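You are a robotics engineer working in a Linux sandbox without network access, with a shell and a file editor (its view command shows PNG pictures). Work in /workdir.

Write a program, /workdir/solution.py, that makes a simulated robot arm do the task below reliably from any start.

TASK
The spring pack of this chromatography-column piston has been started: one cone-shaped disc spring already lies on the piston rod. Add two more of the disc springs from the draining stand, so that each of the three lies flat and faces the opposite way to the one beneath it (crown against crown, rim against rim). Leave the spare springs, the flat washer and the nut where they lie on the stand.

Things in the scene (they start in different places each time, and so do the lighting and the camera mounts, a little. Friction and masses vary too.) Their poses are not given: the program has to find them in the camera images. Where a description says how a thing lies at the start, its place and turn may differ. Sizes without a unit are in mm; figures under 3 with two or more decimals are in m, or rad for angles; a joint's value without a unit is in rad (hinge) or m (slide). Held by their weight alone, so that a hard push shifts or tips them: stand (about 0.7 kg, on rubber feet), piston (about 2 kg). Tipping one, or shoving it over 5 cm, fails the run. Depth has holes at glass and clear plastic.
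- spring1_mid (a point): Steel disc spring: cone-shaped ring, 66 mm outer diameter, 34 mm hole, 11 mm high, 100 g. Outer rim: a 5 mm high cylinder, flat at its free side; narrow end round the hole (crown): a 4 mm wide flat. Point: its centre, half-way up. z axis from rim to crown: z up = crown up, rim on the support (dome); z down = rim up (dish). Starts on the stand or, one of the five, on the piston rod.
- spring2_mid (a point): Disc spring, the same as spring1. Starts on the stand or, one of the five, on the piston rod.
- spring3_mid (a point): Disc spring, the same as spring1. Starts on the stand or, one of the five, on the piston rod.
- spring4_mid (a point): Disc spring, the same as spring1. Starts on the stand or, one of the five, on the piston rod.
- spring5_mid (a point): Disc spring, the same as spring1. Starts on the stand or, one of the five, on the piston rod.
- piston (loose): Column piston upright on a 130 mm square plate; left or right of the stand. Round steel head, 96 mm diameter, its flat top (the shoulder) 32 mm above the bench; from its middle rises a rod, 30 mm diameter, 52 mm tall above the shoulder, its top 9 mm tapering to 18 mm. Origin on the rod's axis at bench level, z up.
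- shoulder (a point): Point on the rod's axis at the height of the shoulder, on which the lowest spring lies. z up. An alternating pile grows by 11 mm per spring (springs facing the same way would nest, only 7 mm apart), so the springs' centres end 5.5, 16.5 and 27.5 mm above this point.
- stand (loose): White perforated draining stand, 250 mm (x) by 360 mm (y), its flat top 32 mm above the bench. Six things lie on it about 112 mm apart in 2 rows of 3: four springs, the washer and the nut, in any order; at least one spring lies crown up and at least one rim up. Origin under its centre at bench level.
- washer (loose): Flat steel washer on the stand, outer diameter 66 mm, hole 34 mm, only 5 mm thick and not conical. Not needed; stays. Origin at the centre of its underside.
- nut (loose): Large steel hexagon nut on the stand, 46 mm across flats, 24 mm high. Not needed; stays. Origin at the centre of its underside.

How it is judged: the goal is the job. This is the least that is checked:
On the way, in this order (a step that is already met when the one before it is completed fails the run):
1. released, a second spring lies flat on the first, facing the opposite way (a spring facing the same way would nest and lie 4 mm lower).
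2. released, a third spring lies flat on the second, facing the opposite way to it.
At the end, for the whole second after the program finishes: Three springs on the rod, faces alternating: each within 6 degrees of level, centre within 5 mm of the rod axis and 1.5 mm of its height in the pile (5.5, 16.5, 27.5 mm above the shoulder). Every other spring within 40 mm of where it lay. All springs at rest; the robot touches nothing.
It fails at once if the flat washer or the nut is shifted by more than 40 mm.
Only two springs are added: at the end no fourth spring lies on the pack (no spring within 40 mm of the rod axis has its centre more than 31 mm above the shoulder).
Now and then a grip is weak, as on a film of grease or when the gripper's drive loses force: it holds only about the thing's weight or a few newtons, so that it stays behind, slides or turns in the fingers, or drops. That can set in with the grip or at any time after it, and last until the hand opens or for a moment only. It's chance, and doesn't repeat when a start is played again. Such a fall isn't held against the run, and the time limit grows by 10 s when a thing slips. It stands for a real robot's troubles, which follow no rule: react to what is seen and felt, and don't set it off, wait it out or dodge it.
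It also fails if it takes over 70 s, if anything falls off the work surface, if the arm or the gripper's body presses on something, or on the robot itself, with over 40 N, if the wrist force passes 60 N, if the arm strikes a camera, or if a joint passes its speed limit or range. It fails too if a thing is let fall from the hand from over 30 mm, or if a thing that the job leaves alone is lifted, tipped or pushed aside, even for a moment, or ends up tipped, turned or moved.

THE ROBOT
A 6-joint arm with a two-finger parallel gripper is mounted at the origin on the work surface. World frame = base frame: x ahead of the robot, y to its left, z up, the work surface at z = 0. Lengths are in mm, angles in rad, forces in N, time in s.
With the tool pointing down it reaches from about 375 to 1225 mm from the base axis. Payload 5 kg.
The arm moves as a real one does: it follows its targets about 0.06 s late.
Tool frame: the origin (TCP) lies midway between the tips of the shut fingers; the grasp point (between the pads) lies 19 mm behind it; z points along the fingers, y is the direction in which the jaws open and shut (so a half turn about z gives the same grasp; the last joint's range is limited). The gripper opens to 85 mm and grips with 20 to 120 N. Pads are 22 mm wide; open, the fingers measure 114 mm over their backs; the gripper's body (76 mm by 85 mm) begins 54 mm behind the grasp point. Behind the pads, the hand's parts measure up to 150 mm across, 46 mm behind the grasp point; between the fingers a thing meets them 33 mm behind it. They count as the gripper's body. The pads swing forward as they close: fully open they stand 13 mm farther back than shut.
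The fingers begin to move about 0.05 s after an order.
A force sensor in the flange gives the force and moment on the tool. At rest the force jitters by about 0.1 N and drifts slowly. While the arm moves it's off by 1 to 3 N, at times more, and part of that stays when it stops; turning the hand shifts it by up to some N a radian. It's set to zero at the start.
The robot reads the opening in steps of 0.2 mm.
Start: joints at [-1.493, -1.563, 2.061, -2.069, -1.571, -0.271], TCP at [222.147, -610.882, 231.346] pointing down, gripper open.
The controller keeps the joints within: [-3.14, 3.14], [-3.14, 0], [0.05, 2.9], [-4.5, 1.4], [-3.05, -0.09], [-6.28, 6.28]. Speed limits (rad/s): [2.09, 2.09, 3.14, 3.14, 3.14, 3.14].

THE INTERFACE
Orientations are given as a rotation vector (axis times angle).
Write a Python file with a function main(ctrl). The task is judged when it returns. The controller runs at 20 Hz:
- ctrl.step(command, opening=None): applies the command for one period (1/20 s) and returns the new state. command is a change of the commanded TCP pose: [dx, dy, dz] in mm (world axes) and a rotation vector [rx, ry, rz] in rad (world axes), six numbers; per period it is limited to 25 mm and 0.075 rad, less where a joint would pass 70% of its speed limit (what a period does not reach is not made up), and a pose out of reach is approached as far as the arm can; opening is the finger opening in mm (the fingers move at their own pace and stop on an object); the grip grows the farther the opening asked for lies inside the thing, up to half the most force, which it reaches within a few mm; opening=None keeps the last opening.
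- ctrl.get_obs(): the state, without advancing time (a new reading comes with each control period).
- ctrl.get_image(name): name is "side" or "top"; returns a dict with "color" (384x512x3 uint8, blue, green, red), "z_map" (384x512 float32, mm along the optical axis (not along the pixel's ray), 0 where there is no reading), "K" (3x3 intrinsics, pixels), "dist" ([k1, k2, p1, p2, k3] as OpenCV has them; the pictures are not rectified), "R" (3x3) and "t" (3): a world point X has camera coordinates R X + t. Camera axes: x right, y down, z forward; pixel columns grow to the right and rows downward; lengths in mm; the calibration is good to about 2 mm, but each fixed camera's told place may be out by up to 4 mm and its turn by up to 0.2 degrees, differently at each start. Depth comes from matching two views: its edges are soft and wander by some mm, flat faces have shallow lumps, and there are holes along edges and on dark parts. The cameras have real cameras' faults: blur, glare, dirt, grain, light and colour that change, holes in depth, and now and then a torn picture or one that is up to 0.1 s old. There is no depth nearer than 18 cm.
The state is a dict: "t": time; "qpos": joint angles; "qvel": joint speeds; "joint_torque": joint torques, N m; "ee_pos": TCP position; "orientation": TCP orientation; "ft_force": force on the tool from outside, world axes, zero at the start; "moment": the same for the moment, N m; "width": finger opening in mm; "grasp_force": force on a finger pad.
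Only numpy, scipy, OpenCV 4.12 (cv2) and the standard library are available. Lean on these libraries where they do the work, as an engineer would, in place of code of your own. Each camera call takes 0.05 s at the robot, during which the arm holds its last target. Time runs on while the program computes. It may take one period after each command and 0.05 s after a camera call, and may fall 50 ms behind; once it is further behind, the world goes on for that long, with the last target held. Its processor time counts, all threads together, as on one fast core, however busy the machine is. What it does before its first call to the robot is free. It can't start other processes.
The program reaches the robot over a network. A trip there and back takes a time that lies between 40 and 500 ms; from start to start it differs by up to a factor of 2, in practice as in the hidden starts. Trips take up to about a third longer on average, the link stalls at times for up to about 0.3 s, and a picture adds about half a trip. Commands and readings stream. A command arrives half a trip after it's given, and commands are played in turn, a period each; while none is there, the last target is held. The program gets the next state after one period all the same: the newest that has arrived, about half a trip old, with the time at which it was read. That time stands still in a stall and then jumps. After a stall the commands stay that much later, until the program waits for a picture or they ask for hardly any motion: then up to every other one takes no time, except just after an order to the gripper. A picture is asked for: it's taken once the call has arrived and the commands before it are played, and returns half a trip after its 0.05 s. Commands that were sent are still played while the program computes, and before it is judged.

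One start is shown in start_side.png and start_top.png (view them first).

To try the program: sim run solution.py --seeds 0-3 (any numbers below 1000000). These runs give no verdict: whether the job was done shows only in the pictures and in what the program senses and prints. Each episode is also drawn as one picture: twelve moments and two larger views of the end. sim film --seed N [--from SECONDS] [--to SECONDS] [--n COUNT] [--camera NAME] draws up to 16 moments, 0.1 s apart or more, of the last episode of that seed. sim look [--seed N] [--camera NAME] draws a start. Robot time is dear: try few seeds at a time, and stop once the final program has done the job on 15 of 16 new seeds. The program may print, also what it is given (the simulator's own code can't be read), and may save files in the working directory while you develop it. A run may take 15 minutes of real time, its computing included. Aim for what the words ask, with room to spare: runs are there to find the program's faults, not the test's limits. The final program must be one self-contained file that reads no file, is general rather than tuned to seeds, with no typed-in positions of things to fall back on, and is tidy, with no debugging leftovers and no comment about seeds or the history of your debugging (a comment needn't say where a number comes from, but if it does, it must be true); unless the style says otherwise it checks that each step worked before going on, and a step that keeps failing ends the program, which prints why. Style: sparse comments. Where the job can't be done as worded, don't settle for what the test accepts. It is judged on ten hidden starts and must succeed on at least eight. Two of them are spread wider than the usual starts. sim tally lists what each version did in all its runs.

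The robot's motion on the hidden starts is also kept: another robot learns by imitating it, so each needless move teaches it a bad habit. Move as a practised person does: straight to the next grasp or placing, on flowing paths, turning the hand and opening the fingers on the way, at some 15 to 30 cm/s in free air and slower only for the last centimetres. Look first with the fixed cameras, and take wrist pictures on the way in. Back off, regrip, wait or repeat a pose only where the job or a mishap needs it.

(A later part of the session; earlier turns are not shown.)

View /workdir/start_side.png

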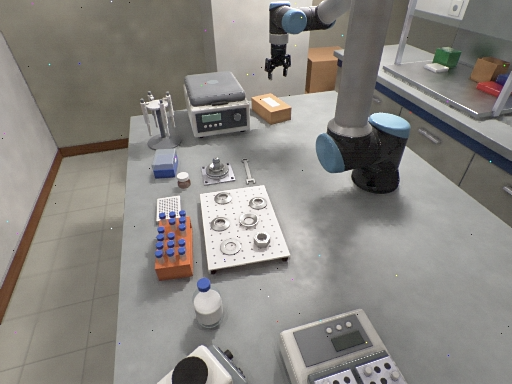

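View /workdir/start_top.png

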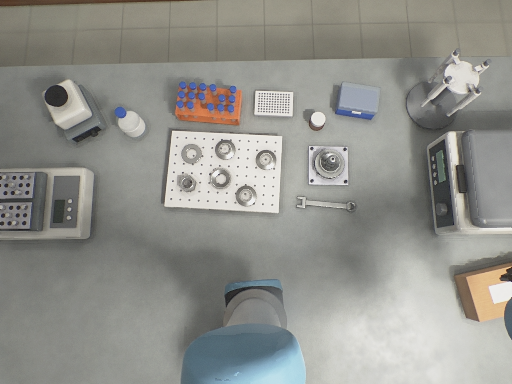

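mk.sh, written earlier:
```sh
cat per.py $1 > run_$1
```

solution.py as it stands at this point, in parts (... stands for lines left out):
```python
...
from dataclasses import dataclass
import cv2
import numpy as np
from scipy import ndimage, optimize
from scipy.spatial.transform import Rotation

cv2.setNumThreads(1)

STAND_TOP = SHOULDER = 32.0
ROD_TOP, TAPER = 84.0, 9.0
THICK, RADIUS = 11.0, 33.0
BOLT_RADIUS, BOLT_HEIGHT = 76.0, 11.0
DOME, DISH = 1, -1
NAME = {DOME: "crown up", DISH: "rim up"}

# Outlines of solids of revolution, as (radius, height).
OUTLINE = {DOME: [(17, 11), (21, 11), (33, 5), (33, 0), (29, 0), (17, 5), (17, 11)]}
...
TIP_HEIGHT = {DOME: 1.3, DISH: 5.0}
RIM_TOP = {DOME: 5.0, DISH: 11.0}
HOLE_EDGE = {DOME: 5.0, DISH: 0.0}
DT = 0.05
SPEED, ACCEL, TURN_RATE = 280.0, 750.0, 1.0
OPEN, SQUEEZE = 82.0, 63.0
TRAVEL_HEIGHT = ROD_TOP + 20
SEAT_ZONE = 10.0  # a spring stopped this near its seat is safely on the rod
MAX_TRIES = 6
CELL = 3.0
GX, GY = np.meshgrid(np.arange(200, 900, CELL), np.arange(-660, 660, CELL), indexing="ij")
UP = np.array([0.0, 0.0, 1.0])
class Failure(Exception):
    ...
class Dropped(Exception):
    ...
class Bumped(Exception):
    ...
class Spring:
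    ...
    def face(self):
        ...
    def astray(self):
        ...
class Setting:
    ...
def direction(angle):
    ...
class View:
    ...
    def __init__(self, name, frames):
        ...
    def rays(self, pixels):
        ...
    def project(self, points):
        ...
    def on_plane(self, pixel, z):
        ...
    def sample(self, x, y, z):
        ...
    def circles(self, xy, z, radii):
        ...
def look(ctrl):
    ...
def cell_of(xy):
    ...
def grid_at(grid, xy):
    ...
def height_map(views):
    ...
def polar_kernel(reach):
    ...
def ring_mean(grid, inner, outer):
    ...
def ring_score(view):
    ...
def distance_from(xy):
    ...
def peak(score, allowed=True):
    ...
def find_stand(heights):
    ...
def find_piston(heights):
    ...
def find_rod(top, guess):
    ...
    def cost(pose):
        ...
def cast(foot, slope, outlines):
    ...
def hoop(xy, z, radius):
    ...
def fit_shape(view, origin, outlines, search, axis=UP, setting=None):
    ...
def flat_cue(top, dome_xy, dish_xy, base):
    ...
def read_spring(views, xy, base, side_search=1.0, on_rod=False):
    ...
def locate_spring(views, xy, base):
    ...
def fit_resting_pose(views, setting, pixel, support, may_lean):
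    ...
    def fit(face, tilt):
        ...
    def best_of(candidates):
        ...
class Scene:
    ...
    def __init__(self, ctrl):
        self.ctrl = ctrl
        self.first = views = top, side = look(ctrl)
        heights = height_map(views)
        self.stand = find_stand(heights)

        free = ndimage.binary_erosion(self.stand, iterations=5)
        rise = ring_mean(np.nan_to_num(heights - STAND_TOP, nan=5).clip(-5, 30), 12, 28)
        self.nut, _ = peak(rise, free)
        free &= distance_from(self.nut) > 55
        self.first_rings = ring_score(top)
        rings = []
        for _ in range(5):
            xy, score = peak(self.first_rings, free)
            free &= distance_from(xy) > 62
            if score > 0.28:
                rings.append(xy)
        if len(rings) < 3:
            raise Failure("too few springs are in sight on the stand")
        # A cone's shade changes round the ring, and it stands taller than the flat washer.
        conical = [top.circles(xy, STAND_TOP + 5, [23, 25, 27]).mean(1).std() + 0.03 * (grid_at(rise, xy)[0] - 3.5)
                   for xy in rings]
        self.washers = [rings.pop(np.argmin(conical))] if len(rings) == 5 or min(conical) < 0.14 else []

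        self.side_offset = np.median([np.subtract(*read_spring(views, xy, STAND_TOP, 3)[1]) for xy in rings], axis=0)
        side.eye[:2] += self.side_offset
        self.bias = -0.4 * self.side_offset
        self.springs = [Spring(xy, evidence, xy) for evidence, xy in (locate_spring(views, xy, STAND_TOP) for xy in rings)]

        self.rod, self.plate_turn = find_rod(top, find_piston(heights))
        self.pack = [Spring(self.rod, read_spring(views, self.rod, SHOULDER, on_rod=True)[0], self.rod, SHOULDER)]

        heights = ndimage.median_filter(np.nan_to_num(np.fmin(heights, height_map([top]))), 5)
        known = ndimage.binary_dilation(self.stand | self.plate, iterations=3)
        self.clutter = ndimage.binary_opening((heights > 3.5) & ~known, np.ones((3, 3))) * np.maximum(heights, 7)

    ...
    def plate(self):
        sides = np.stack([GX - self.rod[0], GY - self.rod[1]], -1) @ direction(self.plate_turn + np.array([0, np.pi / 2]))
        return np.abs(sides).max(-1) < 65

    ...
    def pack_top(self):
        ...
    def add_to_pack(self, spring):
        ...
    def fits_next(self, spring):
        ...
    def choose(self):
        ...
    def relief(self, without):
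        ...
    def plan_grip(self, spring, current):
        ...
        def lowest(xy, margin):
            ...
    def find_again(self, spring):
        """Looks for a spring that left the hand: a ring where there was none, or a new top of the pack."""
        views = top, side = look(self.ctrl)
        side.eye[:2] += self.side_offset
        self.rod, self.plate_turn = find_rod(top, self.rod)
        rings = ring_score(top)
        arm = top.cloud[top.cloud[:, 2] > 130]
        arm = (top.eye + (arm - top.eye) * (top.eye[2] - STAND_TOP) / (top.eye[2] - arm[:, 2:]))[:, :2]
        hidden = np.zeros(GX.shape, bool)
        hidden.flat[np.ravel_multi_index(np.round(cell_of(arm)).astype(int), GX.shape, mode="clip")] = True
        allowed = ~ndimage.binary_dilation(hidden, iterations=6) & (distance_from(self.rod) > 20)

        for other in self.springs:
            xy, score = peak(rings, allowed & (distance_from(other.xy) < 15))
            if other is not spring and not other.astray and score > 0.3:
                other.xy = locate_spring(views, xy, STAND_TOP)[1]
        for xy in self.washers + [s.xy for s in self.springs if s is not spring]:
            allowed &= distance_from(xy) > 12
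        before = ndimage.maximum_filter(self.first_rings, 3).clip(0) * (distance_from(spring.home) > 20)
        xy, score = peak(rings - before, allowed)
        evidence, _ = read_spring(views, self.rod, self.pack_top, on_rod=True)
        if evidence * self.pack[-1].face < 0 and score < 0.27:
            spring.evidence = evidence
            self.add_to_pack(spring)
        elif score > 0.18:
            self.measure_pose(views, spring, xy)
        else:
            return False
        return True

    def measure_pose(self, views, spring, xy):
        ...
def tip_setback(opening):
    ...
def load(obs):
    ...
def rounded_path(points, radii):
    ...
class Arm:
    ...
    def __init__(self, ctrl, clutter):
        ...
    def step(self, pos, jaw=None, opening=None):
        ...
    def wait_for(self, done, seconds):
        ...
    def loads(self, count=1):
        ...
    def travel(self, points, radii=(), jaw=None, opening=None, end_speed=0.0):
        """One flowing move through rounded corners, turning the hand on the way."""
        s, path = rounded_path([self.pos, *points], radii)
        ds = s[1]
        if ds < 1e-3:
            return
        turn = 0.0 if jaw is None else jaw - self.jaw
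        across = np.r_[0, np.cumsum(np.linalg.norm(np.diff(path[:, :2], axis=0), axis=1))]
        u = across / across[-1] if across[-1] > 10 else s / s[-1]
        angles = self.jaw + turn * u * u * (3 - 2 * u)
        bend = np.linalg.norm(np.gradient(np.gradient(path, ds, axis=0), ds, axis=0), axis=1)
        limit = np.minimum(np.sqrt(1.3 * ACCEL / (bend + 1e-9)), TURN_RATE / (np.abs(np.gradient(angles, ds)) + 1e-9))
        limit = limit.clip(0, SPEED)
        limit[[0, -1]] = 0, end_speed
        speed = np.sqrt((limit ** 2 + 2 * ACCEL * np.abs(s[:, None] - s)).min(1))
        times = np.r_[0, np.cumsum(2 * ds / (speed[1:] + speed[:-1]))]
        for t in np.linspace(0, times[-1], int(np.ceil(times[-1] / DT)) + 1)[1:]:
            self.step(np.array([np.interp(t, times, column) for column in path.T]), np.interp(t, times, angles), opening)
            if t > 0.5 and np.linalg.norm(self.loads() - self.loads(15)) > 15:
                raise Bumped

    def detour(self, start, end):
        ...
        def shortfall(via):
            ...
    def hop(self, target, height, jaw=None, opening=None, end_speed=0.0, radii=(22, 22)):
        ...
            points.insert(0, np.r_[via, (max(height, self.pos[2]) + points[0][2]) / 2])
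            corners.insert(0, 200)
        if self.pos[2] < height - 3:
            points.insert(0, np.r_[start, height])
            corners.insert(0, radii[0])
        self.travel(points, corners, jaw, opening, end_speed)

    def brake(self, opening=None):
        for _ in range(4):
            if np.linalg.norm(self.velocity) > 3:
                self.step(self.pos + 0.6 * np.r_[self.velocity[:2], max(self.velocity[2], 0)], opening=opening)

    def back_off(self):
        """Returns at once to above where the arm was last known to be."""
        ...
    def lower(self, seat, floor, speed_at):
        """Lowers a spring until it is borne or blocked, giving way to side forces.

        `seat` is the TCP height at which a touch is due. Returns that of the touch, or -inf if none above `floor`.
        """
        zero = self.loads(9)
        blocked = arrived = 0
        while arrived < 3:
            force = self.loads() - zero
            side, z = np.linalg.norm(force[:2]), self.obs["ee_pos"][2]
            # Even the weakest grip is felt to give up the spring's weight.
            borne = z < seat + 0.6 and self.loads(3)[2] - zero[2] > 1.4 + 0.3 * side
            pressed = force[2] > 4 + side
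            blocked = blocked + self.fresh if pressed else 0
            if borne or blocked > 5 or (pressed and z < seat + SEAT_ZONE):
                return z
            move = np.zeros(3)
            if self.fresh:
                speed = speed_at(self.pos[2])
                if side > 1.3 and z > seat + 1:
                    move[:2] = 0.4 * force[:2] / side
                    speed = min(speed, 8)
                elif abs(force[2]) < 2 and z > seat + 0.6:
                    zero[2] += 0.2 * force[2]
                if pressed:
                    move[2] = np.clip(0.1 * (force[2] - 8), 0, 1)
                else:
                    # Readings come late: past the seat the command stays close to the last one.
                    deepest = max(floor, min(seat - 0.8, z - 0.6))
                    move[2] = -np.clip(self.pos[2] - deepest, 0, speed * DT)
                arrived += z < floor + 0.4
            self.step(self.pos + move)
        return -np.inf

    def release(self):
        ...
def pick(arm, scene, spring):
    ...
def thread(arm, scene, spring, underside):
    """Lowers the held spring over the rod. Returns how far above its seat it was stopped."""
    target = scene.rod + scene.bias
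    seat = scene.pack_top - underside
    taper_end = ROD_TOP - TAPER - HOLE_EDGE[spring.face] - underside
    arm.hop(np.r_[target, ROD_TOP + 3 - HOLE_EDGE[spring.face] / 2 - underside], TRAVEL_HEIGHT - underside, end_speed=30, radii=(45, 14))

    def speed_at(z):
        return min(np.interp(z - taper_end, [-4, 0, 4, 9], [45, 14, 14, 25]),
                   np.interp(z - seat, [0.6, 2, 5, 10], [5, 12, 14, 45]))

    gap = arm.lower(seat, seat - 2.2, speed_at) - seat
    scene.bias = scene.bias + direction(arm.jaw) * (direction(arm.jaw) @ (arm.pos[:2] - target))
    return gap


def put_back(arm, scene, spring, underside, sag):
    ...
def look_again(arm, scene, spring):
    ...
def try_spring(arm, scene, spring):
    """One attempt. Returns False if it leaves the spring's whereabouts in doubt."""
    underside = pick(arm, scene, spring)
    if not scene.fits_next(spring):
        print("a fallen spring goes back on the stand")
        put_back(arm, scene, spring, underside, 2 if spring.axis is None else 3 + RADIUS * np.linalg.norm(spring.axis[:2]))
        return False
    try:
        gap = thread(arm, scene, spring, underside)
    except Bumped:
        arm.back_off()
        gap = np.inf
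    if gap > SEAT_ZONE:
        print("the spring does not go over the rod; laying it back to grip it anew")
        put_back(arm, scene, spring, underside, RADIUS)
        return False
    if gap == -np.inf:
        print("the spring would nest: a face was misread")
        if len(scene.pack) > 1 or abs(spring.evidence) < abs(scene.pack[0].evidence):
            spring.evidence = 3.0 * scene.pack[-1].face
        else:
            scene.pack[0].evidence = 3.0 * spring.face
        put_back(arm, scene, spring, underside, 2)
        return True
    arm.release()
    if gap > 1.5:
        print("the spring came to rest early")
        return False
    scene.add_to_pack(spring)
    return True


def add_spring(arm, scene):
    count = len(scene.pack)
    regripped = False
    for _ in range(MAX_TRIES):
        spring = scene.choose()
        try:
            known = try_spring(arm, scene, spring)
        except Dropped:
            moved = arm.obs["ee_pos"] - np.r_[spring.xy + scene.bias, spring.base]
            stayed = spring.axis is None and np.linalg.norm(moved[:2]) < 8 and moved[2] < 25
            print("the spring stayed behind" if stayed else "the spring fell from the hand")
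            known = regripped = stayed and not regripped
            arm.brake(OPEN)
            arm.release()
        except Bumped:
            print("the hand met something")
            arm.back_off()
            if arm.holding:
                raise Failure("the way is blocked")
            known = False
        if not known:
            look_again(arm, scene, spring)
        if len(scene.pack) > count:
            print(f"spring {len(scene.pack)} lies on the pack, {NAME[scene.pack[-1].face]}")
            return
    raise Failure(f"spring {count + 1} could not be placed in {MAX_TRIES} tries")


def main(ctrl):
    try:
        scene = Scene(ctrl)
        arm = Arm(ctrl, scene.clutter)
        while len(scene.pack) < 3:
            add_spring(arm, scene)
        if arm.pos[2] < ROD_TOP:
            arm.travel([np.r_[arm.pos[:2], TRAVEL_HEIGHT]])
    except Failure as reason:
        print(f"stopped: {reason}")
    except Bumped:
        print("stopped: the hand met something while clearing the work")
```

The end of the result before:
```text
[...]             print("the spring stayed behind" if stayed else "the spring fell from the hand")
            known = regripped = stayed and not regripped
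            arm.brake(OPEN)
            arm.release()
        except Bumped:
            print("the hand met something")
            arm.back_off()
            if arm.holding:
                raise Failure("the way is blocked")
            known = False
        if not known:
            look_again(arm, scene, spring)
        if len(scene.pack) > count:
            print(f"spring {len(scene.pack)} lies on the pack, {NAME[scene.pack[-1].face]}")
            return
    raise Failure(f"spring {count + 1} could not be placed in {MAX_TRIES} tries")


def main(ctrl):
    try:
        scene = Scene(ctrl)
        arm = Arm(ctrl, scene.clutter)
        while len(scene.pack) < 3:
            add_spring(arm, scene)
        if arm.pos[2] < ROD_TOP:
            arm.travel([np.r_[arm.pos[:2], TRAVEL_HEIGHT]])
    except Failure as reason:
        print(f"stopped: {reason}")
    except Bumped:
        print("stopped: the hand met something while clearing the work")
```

```bash
cd /workdir; python3 - <<'E'
s=open('solution.py').read()
def rep(a,b):
    global s
    assert s.count(a)==1,a
    s=s.replace(a,b)
rep('''        self.springs = [Spring(xy, evidence, xy) for evidence, xy in (locate_spring(views, xy, STAND_TOP) for xy in rings)]
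''','''        found = [locate_spring(views, xy, STAND_TOP) for xy in rings]
        self.springs = [Spring(xy, evidence, xy) for evidence, xy in found]
        if len({spring.face for spring in self.springs}) == 1:  # both faces are known to be there
            doubtful = min(self.springs, key=lambda spring: abs(spring.evidence))
            doubtful.evidence = -0.05 * doubtful.face
''')
rep('''        sides = np.stack([GX - self.rod[0], GY - self.rod[1]], -1) @ direction(self.plate_turn + np.array([0, np.pi / 2]))
        return np.abs(sides).max(-1) < 65
''','''        axes = direction(self.plate_turn + np.array([0, np.pi / 2]))
        return np.abs((np.stack([GX, GY], -1) - self.rod) @ axes).max(-1) < 65
''')
rep('''        if evidence * self.pack[-1].face < 0 and score < 0.27:
            spring.evidence = evidence
            self.add_to_pack(spring)
''','''        left_on_rod = np.linalg.norm(spring.xy - self.rod) < 10
        if evidence * self.pack[-1].face < 0 and (left_on_rod or score < 0.27):
            spring.evidence = evidence
            self.add_to_pack(spring)
        elif left_on_rod:
            spring.xy, spring.base, spring.evidence = self.rod, self.pack_top - NESTING, evidence
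''')
rep('''        print("the spring came to rest early")
''','''        print("the spring came to rest early")
        spring.xy = scene.rod
''')
rep("THICK, RADIUS = 11.0, 33.0","THICK, RADIUS, NESTING = 11.0, 33.0, 4.0")
rep('''        print("a fallen spring goes back on the stand")
        put_back(arm, scene, spring, underside, 2 if spring.axis is None else 3 + RADIUS * np.linalg.norm(spring.axis[:2]))
''','''        print("a spring that lies wrong goes back on the stand")
        lean = 0.0 if spring.axis is None else np.linalg.norm(spring.axis[:2])
        put_back(arm, scene, spring, underside, 3 + RADIUS * lean)
''')
rep('''    arm.hop(np.r_[target, ROD_TOP + 3 - HOLE_EDGE[spring.face] / 2 - underside], TRAVEL_HEIGHT - underside, end_speed=30, radii=(45, 14))
''','''    above = np.r_[target, ROD_TOP + 3 - HOLE_EDGE[spring.face] / 2 - underside]
    arm.hop(above, TRAVEL_HEIGHT - underside, end_speed=30, radii=(45, 14))
''')
rep('''        limit = np.minimum(np.sqrt(1.3 * ACCEL / (bend + 1e-9)), TURN_RATE / (np.abs(np.gradient(angles, ds)) + 1e-9))
        limit = limit.clip(0, SPEED)
''','''        twist = np.abs(np.gradient(angles, ds))
        limit = np.minimum(np.sqrt(1.3 * ACCEL / (bend + 1e-9)), TURN_RATE / (twist + 1e-9)).clip(0, SPEED)
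''')
rep('''            self.step(np.array([np.interp(t, times, column) for column in path.T]), np.interp(t, times, angles), opening)
''','''            pos = np.array([np.interp(t, times, column) for column in path.T])
            self.step(pos, np.interp(t, times, angles), opening)
''')
rep('''        blocked = arrived = 0
''','''        blocked = arrived = 0
        deadline = self.obs["t"] + 8
''')
rep("if borne or blocked > 5 or (pressed and z < seat + SEAT_ZONE):",'if borne or (pressed and z < seat + SEAT_ZONE) or blocked > 5 or self.obs["t"] > deadline:')
rep('''    def brake(self, opening=None):
''','''    def brake(self):
''')
rep("max(self.velocity[2], 0)], opening=opening)","max(self.velocity[2], 0)], opening=OPEN)")
rep("arm.brake(OPEN)","arm.brake()")
rep('''def main(ctrl):
    try:
        scene = Scene(ctrl)
''','''def survey(ctrl):
    for _ in range(2):
        try:
            return Scene(ctrl)
        except Failure as reason:
            print(f"looking once more: {reason}")
    return Scene(ctrl)


def main(ctrl):
    try:
        scene = survey(ctrl)
''')
rep('''    scene.add_to_pack(spring)
    return True
''','''    print(f"felt the seat {gap:+.1f} mm from its due height")
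    scene.add_to_pack(spring)
    return True
''')
open('solution.py','w').write(s)
E
awk 'length>120{print FILENAME": "FNR}' solution.py; sim run solution.py --seeds 100-107 | grep -v printed
```

```text
seed 100: ran (19.57 s, 0.44 s of it while the program computed)
  peaks (forces smoothed over 0.04 s; joint_speed as a share of its limit): {'wrist_N': 9.51, 'joint_speed': 0.27}
    felt the seat -0.6 mm from its due height
    spring 2 lies on the pack, rim up
    felt the seat -0.4 mm from its due height
    spring 3 lies on the pack, crown up
seed 101: ran (16.69 s, 0.41 s of it while the program computed)
  peaks (forces smoothed over 0.04 s; joint_speed as a share of its limit): {'wrist_N': 9.31, 'joint_speed': 0.27}
    felt the seat -0.5 mm from its due height
    spring 2 lies on the pack, rim up
    felt the seat -0.5 mm from its due height
    spring 3 lies on the pack, crown up
seed 102: ran (19.32 s, 0.42 s of it while the program computed)
  peaks (forces smoothed over 0.04 s; joint_speed as a share of its limit): {'wrist_N': 10.56, 'joint_speed': 0.29}
    felt the seat -0.7 mm from its due height
    spring 2 lies on the pack, rim up
    felt the seat -0.5 mm from its due height
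    spring 3 lies on the pack, crown up
seed 103: ran (18.73 s, 0.4 s of it while the program computed)
  peaks (forces smoothed over 0.04 s; joint_speed as a share of its limit): {'wrist_N': 11.49, 'joint_speed': 0.29}
    felt the seat -0.5 mm from its due height
    spring 2 lies on the pack, crown up
    felt the seat -0.6 mm from its due height
    spring 3 lies on the pack, rim up
seed 104: ran (19.48 s, 0.39 s of it while the program computed)
  peaks (forces smoothed over 0.04 s; joint_speed as a share of its limit): {'wrist_N': 12.81, 'joint_speed': 0.31}
    felt the seat -0.7 mm from its due height
    spring 2 lies on the pack, rim up
    felt the seat -0.7 mm from its due height
    spring 3 lies on the pack, crown up
seed 105: ran (19.77 s, 0.42 s of it while the program computed)
  peaks (forces smoothed over 0.04 s; joint_speed as a share of its limit): {'wrist_N': 9.15, 'joint_speed': 0.3}
    felt the seat -0.7 mm from its due height
    spring 2 lies on the pack, rim up
    felt the seat -0.5 mm from its due height
    spring 3 lies on the pack, crown up
seed 106: ran (18.93 s, 0.38 s of it while the program computed)
  peaks (forces smoothed over 0.04 s; joint_speed as a share of its limit): {'wrist_N': 11.6, 'joint_speed': 0.28}
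    felt the seat -0.7 mm from its due height
    spring 2 lies on the pack, rim up
    felt the seat -0.5 mm from its due height
    spring 3 lies on the pack, crown up
seed 107: ran (17.46 s, 0.37 s of it while the program computed)
  peaks (forces smoothed over 0.04 s; joint_speed as a share of its limit): {'wrist_N': 8.91, 'joint_speed': 0.29}
    felt the seat -0.6 mm from its due height
    spring 2 lies on the pack, rim up
    felt the seat -0.7 mm from its due height
    spring 3 lies on the pack, crown up
seed 100 drawn, picture: /workdir/pics/film_76_100.png
seed 101 drawn, picture: /workdir/pics/film_76_101.png
seed 102 drawn, picture: /workdir/pics/film_76_102.png
seed 103 drawn, picture: /workdir/pics/film_76_103.png
seed 104 drawn, picture: /workdir/pics/film_76_104.png
seed 105 drawn, picture: /workdir/pics/film_76_105.png
seed 106 drawn, picture: /workdir/pics/film_76_106.png
seed 107 drawn, picture: /workdir/pics/film_76_107.png
8 run
```

```bash
cd /workdir; sim run solution.py --seeds 108-115 | grep -v -e printed -e drawn; python3 - <<'E'
import cv2,glob,numpy as np
T=[]
for s in range(100,116):
    im=cv2.imread(glob.glob(f'pics/film_*_{s}.png')[-1])[675:,600:]
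    c=cv2.resize(im[140:330,190:400],None,fx=2.3,fy=2.3,interpolation=cv2.INTER_CUBIC);cv2.putText(c,str(s),(4,20),0,.7,(0,0,255),2);T.append(c)
cv2.imwrite('z.png',np.vstack([np.hstack(T[i:i+4]) for i in range(0,16,4)]))
E
```

View /workdir/z.png

```text
seed 108: ran (17.43 s, 0.38 s of it while the program computed)
  peaks (forces smoothed over 0.04 s; joint_speed as a share of its limit): {'wrist_N': 9.19, 'joint_speed': 0.27}
    felt the seat -0.7 mm from its due height
    spring 2 lies on the pack, rim up
    felt the seat -0.5 mm from its due height
    spring 3 lies on the pack, crown up
seed 109: ran (16.77 s, 0.4 s of it while the program computed)
  peaks (forces smoothed over 0.04 s; joint_speed as a share of its limit): {'wrist_N': 9.88, 'joint_speed': 0.26}
    felt the seat -0.7 mm from its due height
    spring 2 lies on the pack, rim up
    felt the seat -0.5 mm from its due height
    spring 3 lies on the pack, crown up
seed 110: ran (17.01 s, 0.36 s of it while the program computed)
  peaks (forces smoothed over 0.04 s; joint_speed as a share of its limit): {'wrist_N': 9.98, 'joint_speed': 0.28}
    felt the seat -0.5 mm from its due height
    spring 2 lies on the pack, rim up
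    felt the seat -0.8 mm from its due height
    spring 3 lies on the pack, crown up
seed 111: ran (17.97 s, 0.42 s of it while the program computed)
  peaks (forces smoothed over 0.04 s; joint_speed as a share of its limit): {'wrist_N': 9.69, 'joint_speed': 0.3}
    felt the seat -0.4 mm from its due height
    spring 2 lies on the pack, rim up
    felt the seat -0.7 mm from its due height
    spring 3 lies on the pack, crown up
seed 112: ran (18.39 s, 0.44 s of it while the program computed)
  peaks (forces smoothed over 0.04 s; joint_speed as a share of its limit): {'wrist_N': 11.18, 'joint_speed': 0.3}
    felt the seat -0.7 mm from its due height
    spring 2 lies on the pack, rim up
    felt the seat -0.7 mm from its due height
    spring 3 lies on the pack, crown up
seed 113: ran (17.66 s, 0.38 s of it while the program computed)
  peaks (forces smoothed over 0.04 s; joint_speed as a share of its limit): {'wrist_N': 10.59, 'joint_speed': 0.32}
    felt the seat -0.5 mm from its due height
    spring 2 lies on the pack, crown up
    felt the seat -0.5 mm from its due height
    spring 3 lies on the pack, rim up
seed 114: ran (16.65 s, 0.41 s of it while the program computed)
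  peaks (forces smoothed over 0.04 s; joint_speed as a share of its limit): {'wrist_N': 10.59, 'joint_speed': 0.29}
    felt the seat -0.6 mm from its due height
    spring 2 lies on the pack, rim up
    felt the seat -0.6 mm from its due height
    spring 3 lies on the pack, crown up
seed 115: ran (17.42 s, 0.38 s of it while the program computed)
  peaks (forces smoothed over 0.04 s; joint_speed as a share of its limit): {'wrist_N': 8.46, 'joint_speed': 0.28}
    felt the seat -0.4 mm from its due height
    spring 2 lies on the pack, crown up
    felt the seat -0.3 mm from its due height
    spring 3 lies on the pack, rim up
8 run
```

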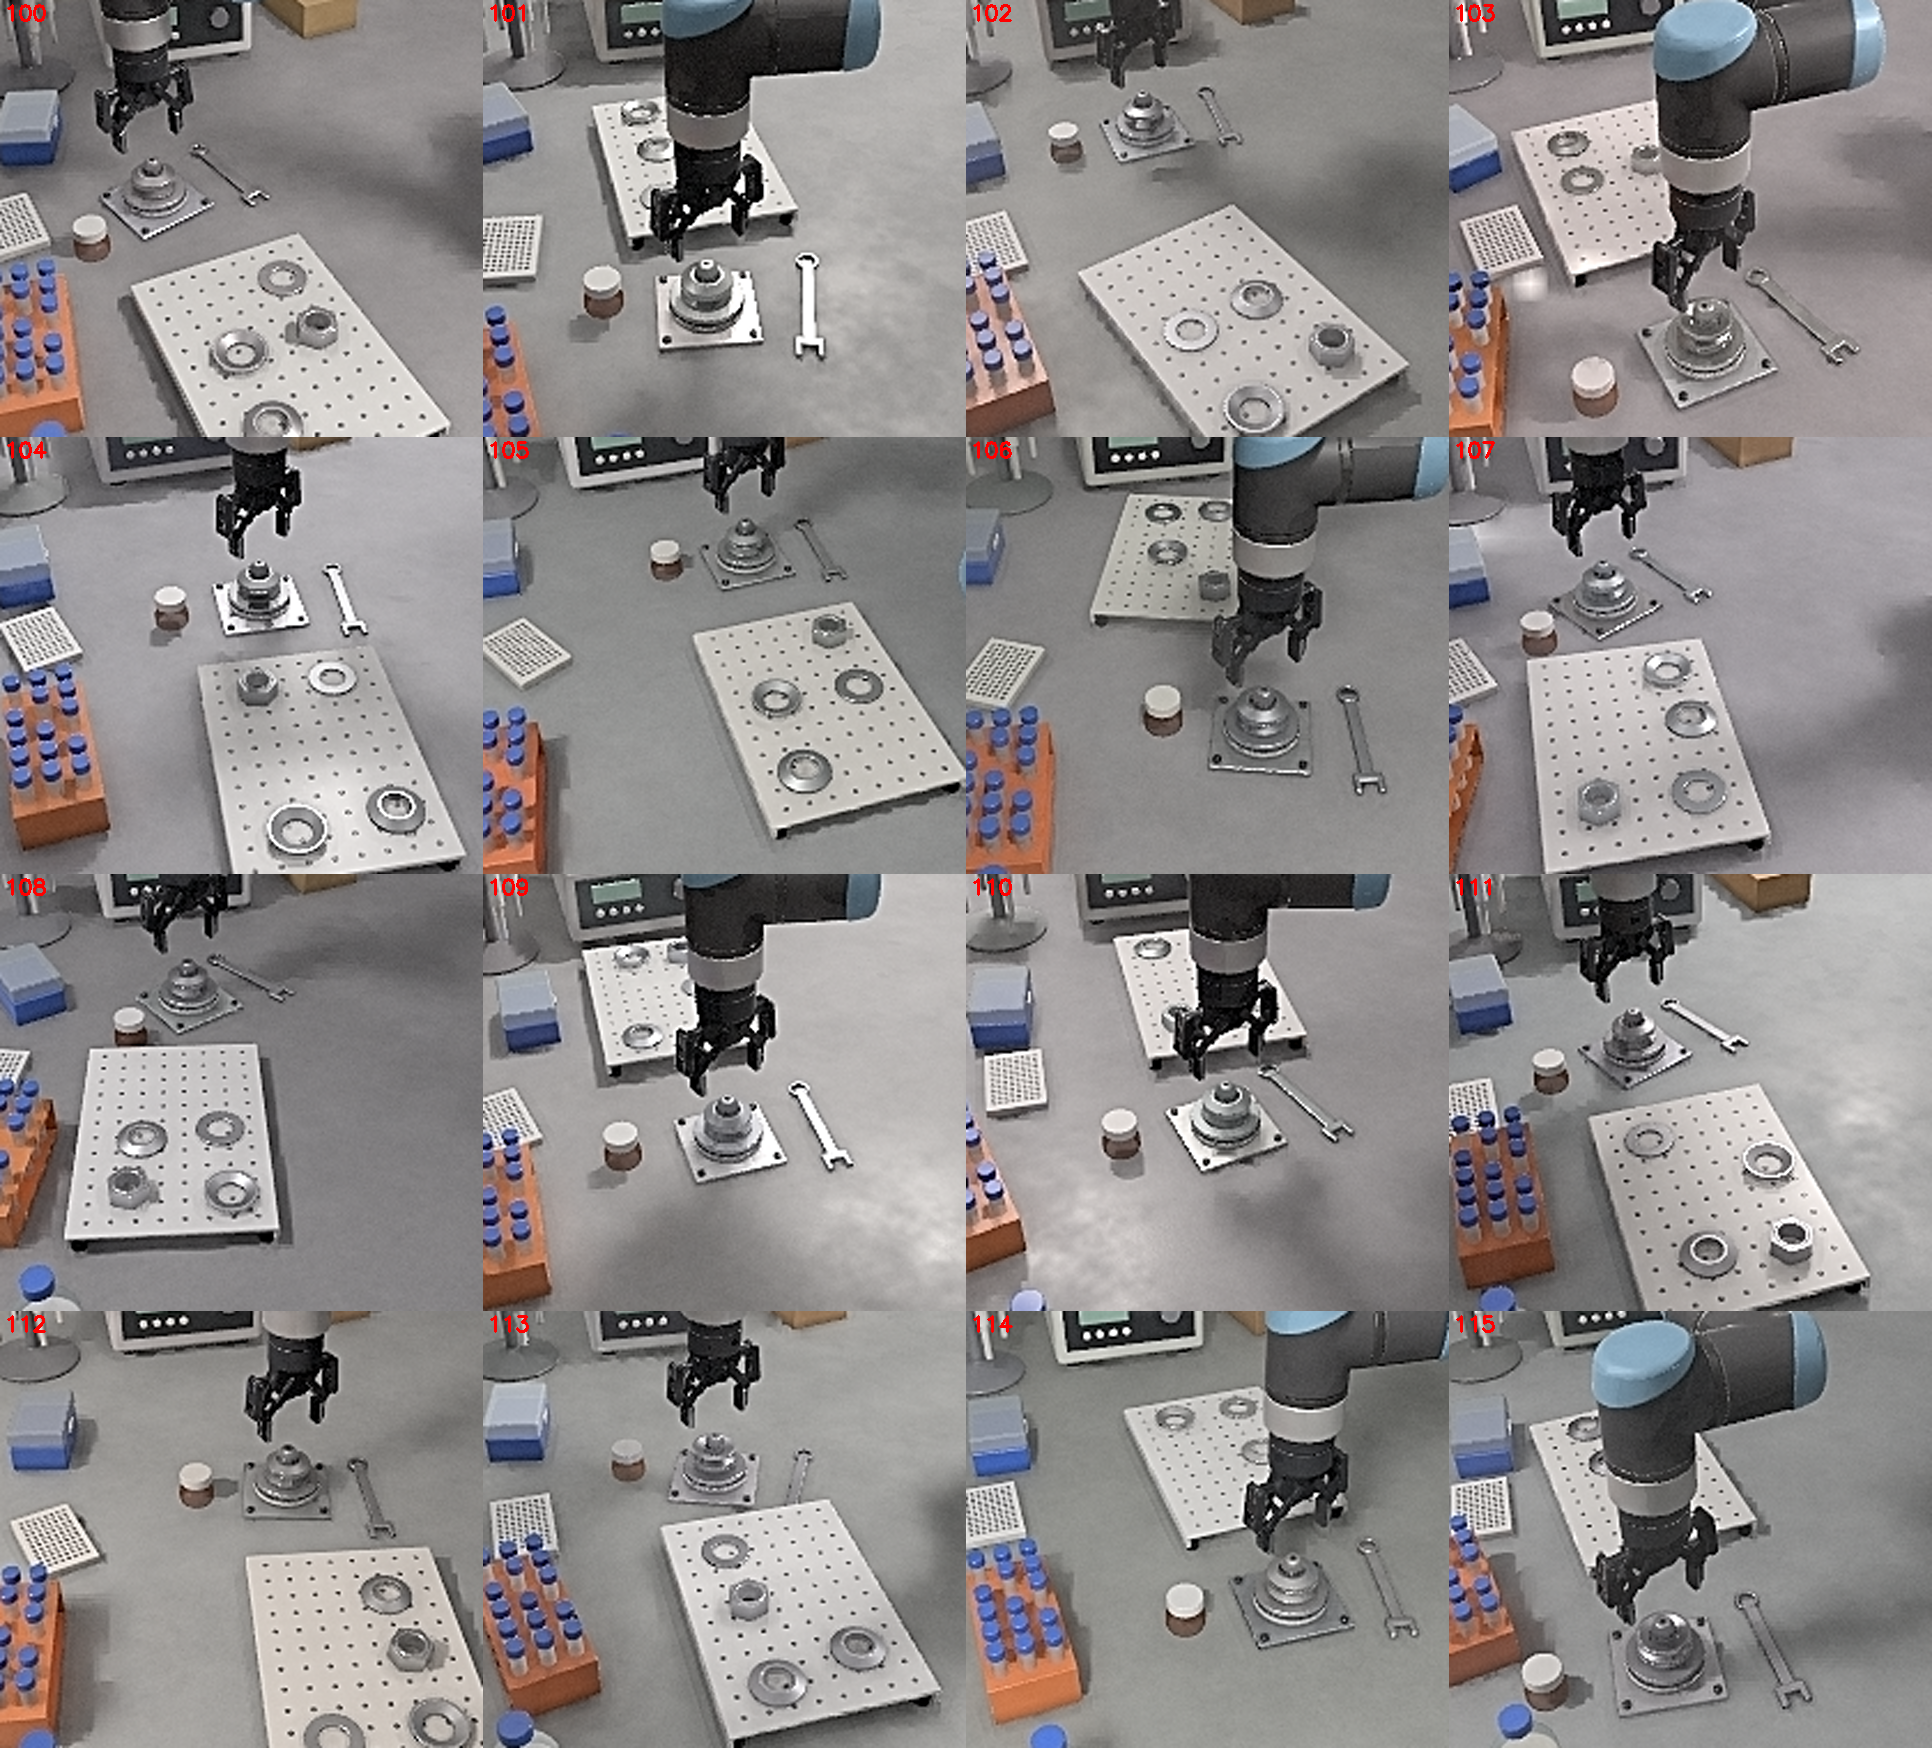

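```bash
cd /workdir; cat > t10.py <<'E'
import pickle,numpy as np,solution as S
# stand-in robot: ideal motion, saved pictures, first grip lost once
class F:
    def __init__(s,ims,when):s.ims=list(ims);s.p=np.array([222.147,-610.882,231.346]);s.t=0;s.op=85;s.n=0;s.when=when;s.lost=False;s.done=False
    def get_image(s,n):return s.ims.pop(0)[1]
    def get_obs(s):
        g=s.op==S.SQUEEZE and not s.lost
        return dict(t=s.t,ee_pos=s.p.copy(),orientation=np.array([2.573,-1.802,0]),moment=np.zeros(3),ft_force=np.zeros(3),width=s.op+.4*g,grasp_force=25*g)
    def step(s,c,o=None):
        assert np.all(np.isfinite(c)) and np.linalg.norm(c[:3])<25 and abs(c[5])<.075
        s.p=s.p+c[:3];s.t+=.05;s.op=s.op if o is None else o;s.n=s.n+1 if s.op==S.SQUEEZE else 0
        if s.n==0:s.lost=False
        if s.n>s.when and not s.done:s.lost=s.done=True
        return s.get_obs()
def lower(self,seat,floor,speed_at): self.travel([np.r_[self.pos[:2],seat]]);return seat
S.Arm.lower=lower
for k in('67962','74072','2211','83901','95446'):
    ims=pickle.load(open(f'logs/{k}.pkl','rb'))[1];print('--',k);S.main(F(ims,18))
E
python3 t10.py; sim tally solution.py | tail -8; grep -n -i -e dbg -e seed -e 'open(' solution.py; mkdir -p dev && mv t*.py e1.* p*.py z*.p* v*.png view.py off.py grab.py hook*.py wrap.py dev*.py run_e1.py sol_dbg.py mk.sh *.pkl data logs dev/ 2>/dev/null; ls
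```

```text
-- 67962
the spring fell from the hand
felt the seat +0.0 mm from its due height
spring 2 lies on the pack, rim up
felt the seat +0.0 mm from its due height
spring 3 lies on the pack, crown up
-- 74072
the spring fell from the hand
felt the seat +0.0 mm from its due height
spring 2 lies on the pack, rim up
felt the seat +0.0 mm from its due height
spring 3 lies on the pack, crown up
-- 2211
the spring fell from the hand
felt the seat +0.0 mm from its due height
spring 2 lies on the pack, rim up
felt the seat +0.0 mm from its due height
spring 3 lies on the pack, crown up
-- 83901
the spring fell from the hand
spring 2 lies on the pack, crown up
felt the seat +0.0 mm from its due height
spring 3 lies on the pack, rim up
-- 95446
the spring fell from the hand
spring 2 lies on the pack, crown up
felt the seat +0.0 mm from its due height
spring 3 lies on the pack, rim up
version 6, devf.py: 8 runs, on seeds 8-15; peak wrist force 10 N, highest fall 81 mm, largest shift of a thing to be left alone 4 mm
version 7, devf.py: 6 runs, on seeds 8-11,13,15; peak wrist force 15 N, highest fall 81 mm, largest shift of a thing to be left alone 6 mm
version 8, devf.py: 2 runs, on seeds 16-17; peak wrist force 11 N, highest fall 2 mm, largest shift of a thing to be left alone 0 mm
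version 9, devf.py: 3 runs, on seeds 18-20; peak wrist force 28 N, highest fall 36 mm, largest shift of a thing to be left alone 0 mm
version 10, devf.py: 2 runs, on seeds 21-22; peak wrist force 15 N, highest fall 0 mm, largest shift of a thing to be left alone 0 mm
version 11, devf.py: 2 runs, on seeds 21-22; peak wrist force 10 N, highest fall 0 mm, largest shift of a thing to be left alone 0 mm
version 12, devf.py: 2 runs, on seeds 21-22; peak wrist force 46 N, highest fall 0 mm, largest shift of a thing to be left alone 0 mm
version 13, solution.py as it stands: 16 runs, on seeds 100-115; peak wrist force 13 N, highest fall 0 mm, largest shift of a thing to be left alone 0 mm
dev
pics
solution.py
start_side.png
start_top.png
```

```bash
cd /workdir; sim tally | head -7
```

```text
versions 1-1: 8 runs
version 2, grab.py: 24 runs, on seeds 8-31; peak wrist force 0 N, highest fall 0 mm, largest shift of a thing to be left alone 0 mm
version 3, run_e1.py: 1 runs, on seeds 0; peak wrist force 46 N, highest fall 0 mm, largest shift of a thing to be left alone 0 mm
version 4, dev.py: 2 runs, on seeds 0-1; peak wrist force 17 N, highest fall 5 mm, largest shift of a thing to be left alone 0 mm
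version 5, dev.py: 8 runs, on seeds 0-7; peak wrist force 27 N, highest fall 0 mm, largest shift of a thing to be left alone 0 mm
version 6, devf.py: 8 runs, on seeds 8-15; peak wrist force 10 N, highest fall 81 mm, largest shift of a thing to be left alone 4 mm
version 7, devf.py: 6 runs, on seeds 8-11,13,15; peak wrist force 15 N, highest fall 81 mm, largest shift of a thing to be left alone 6 mm
```

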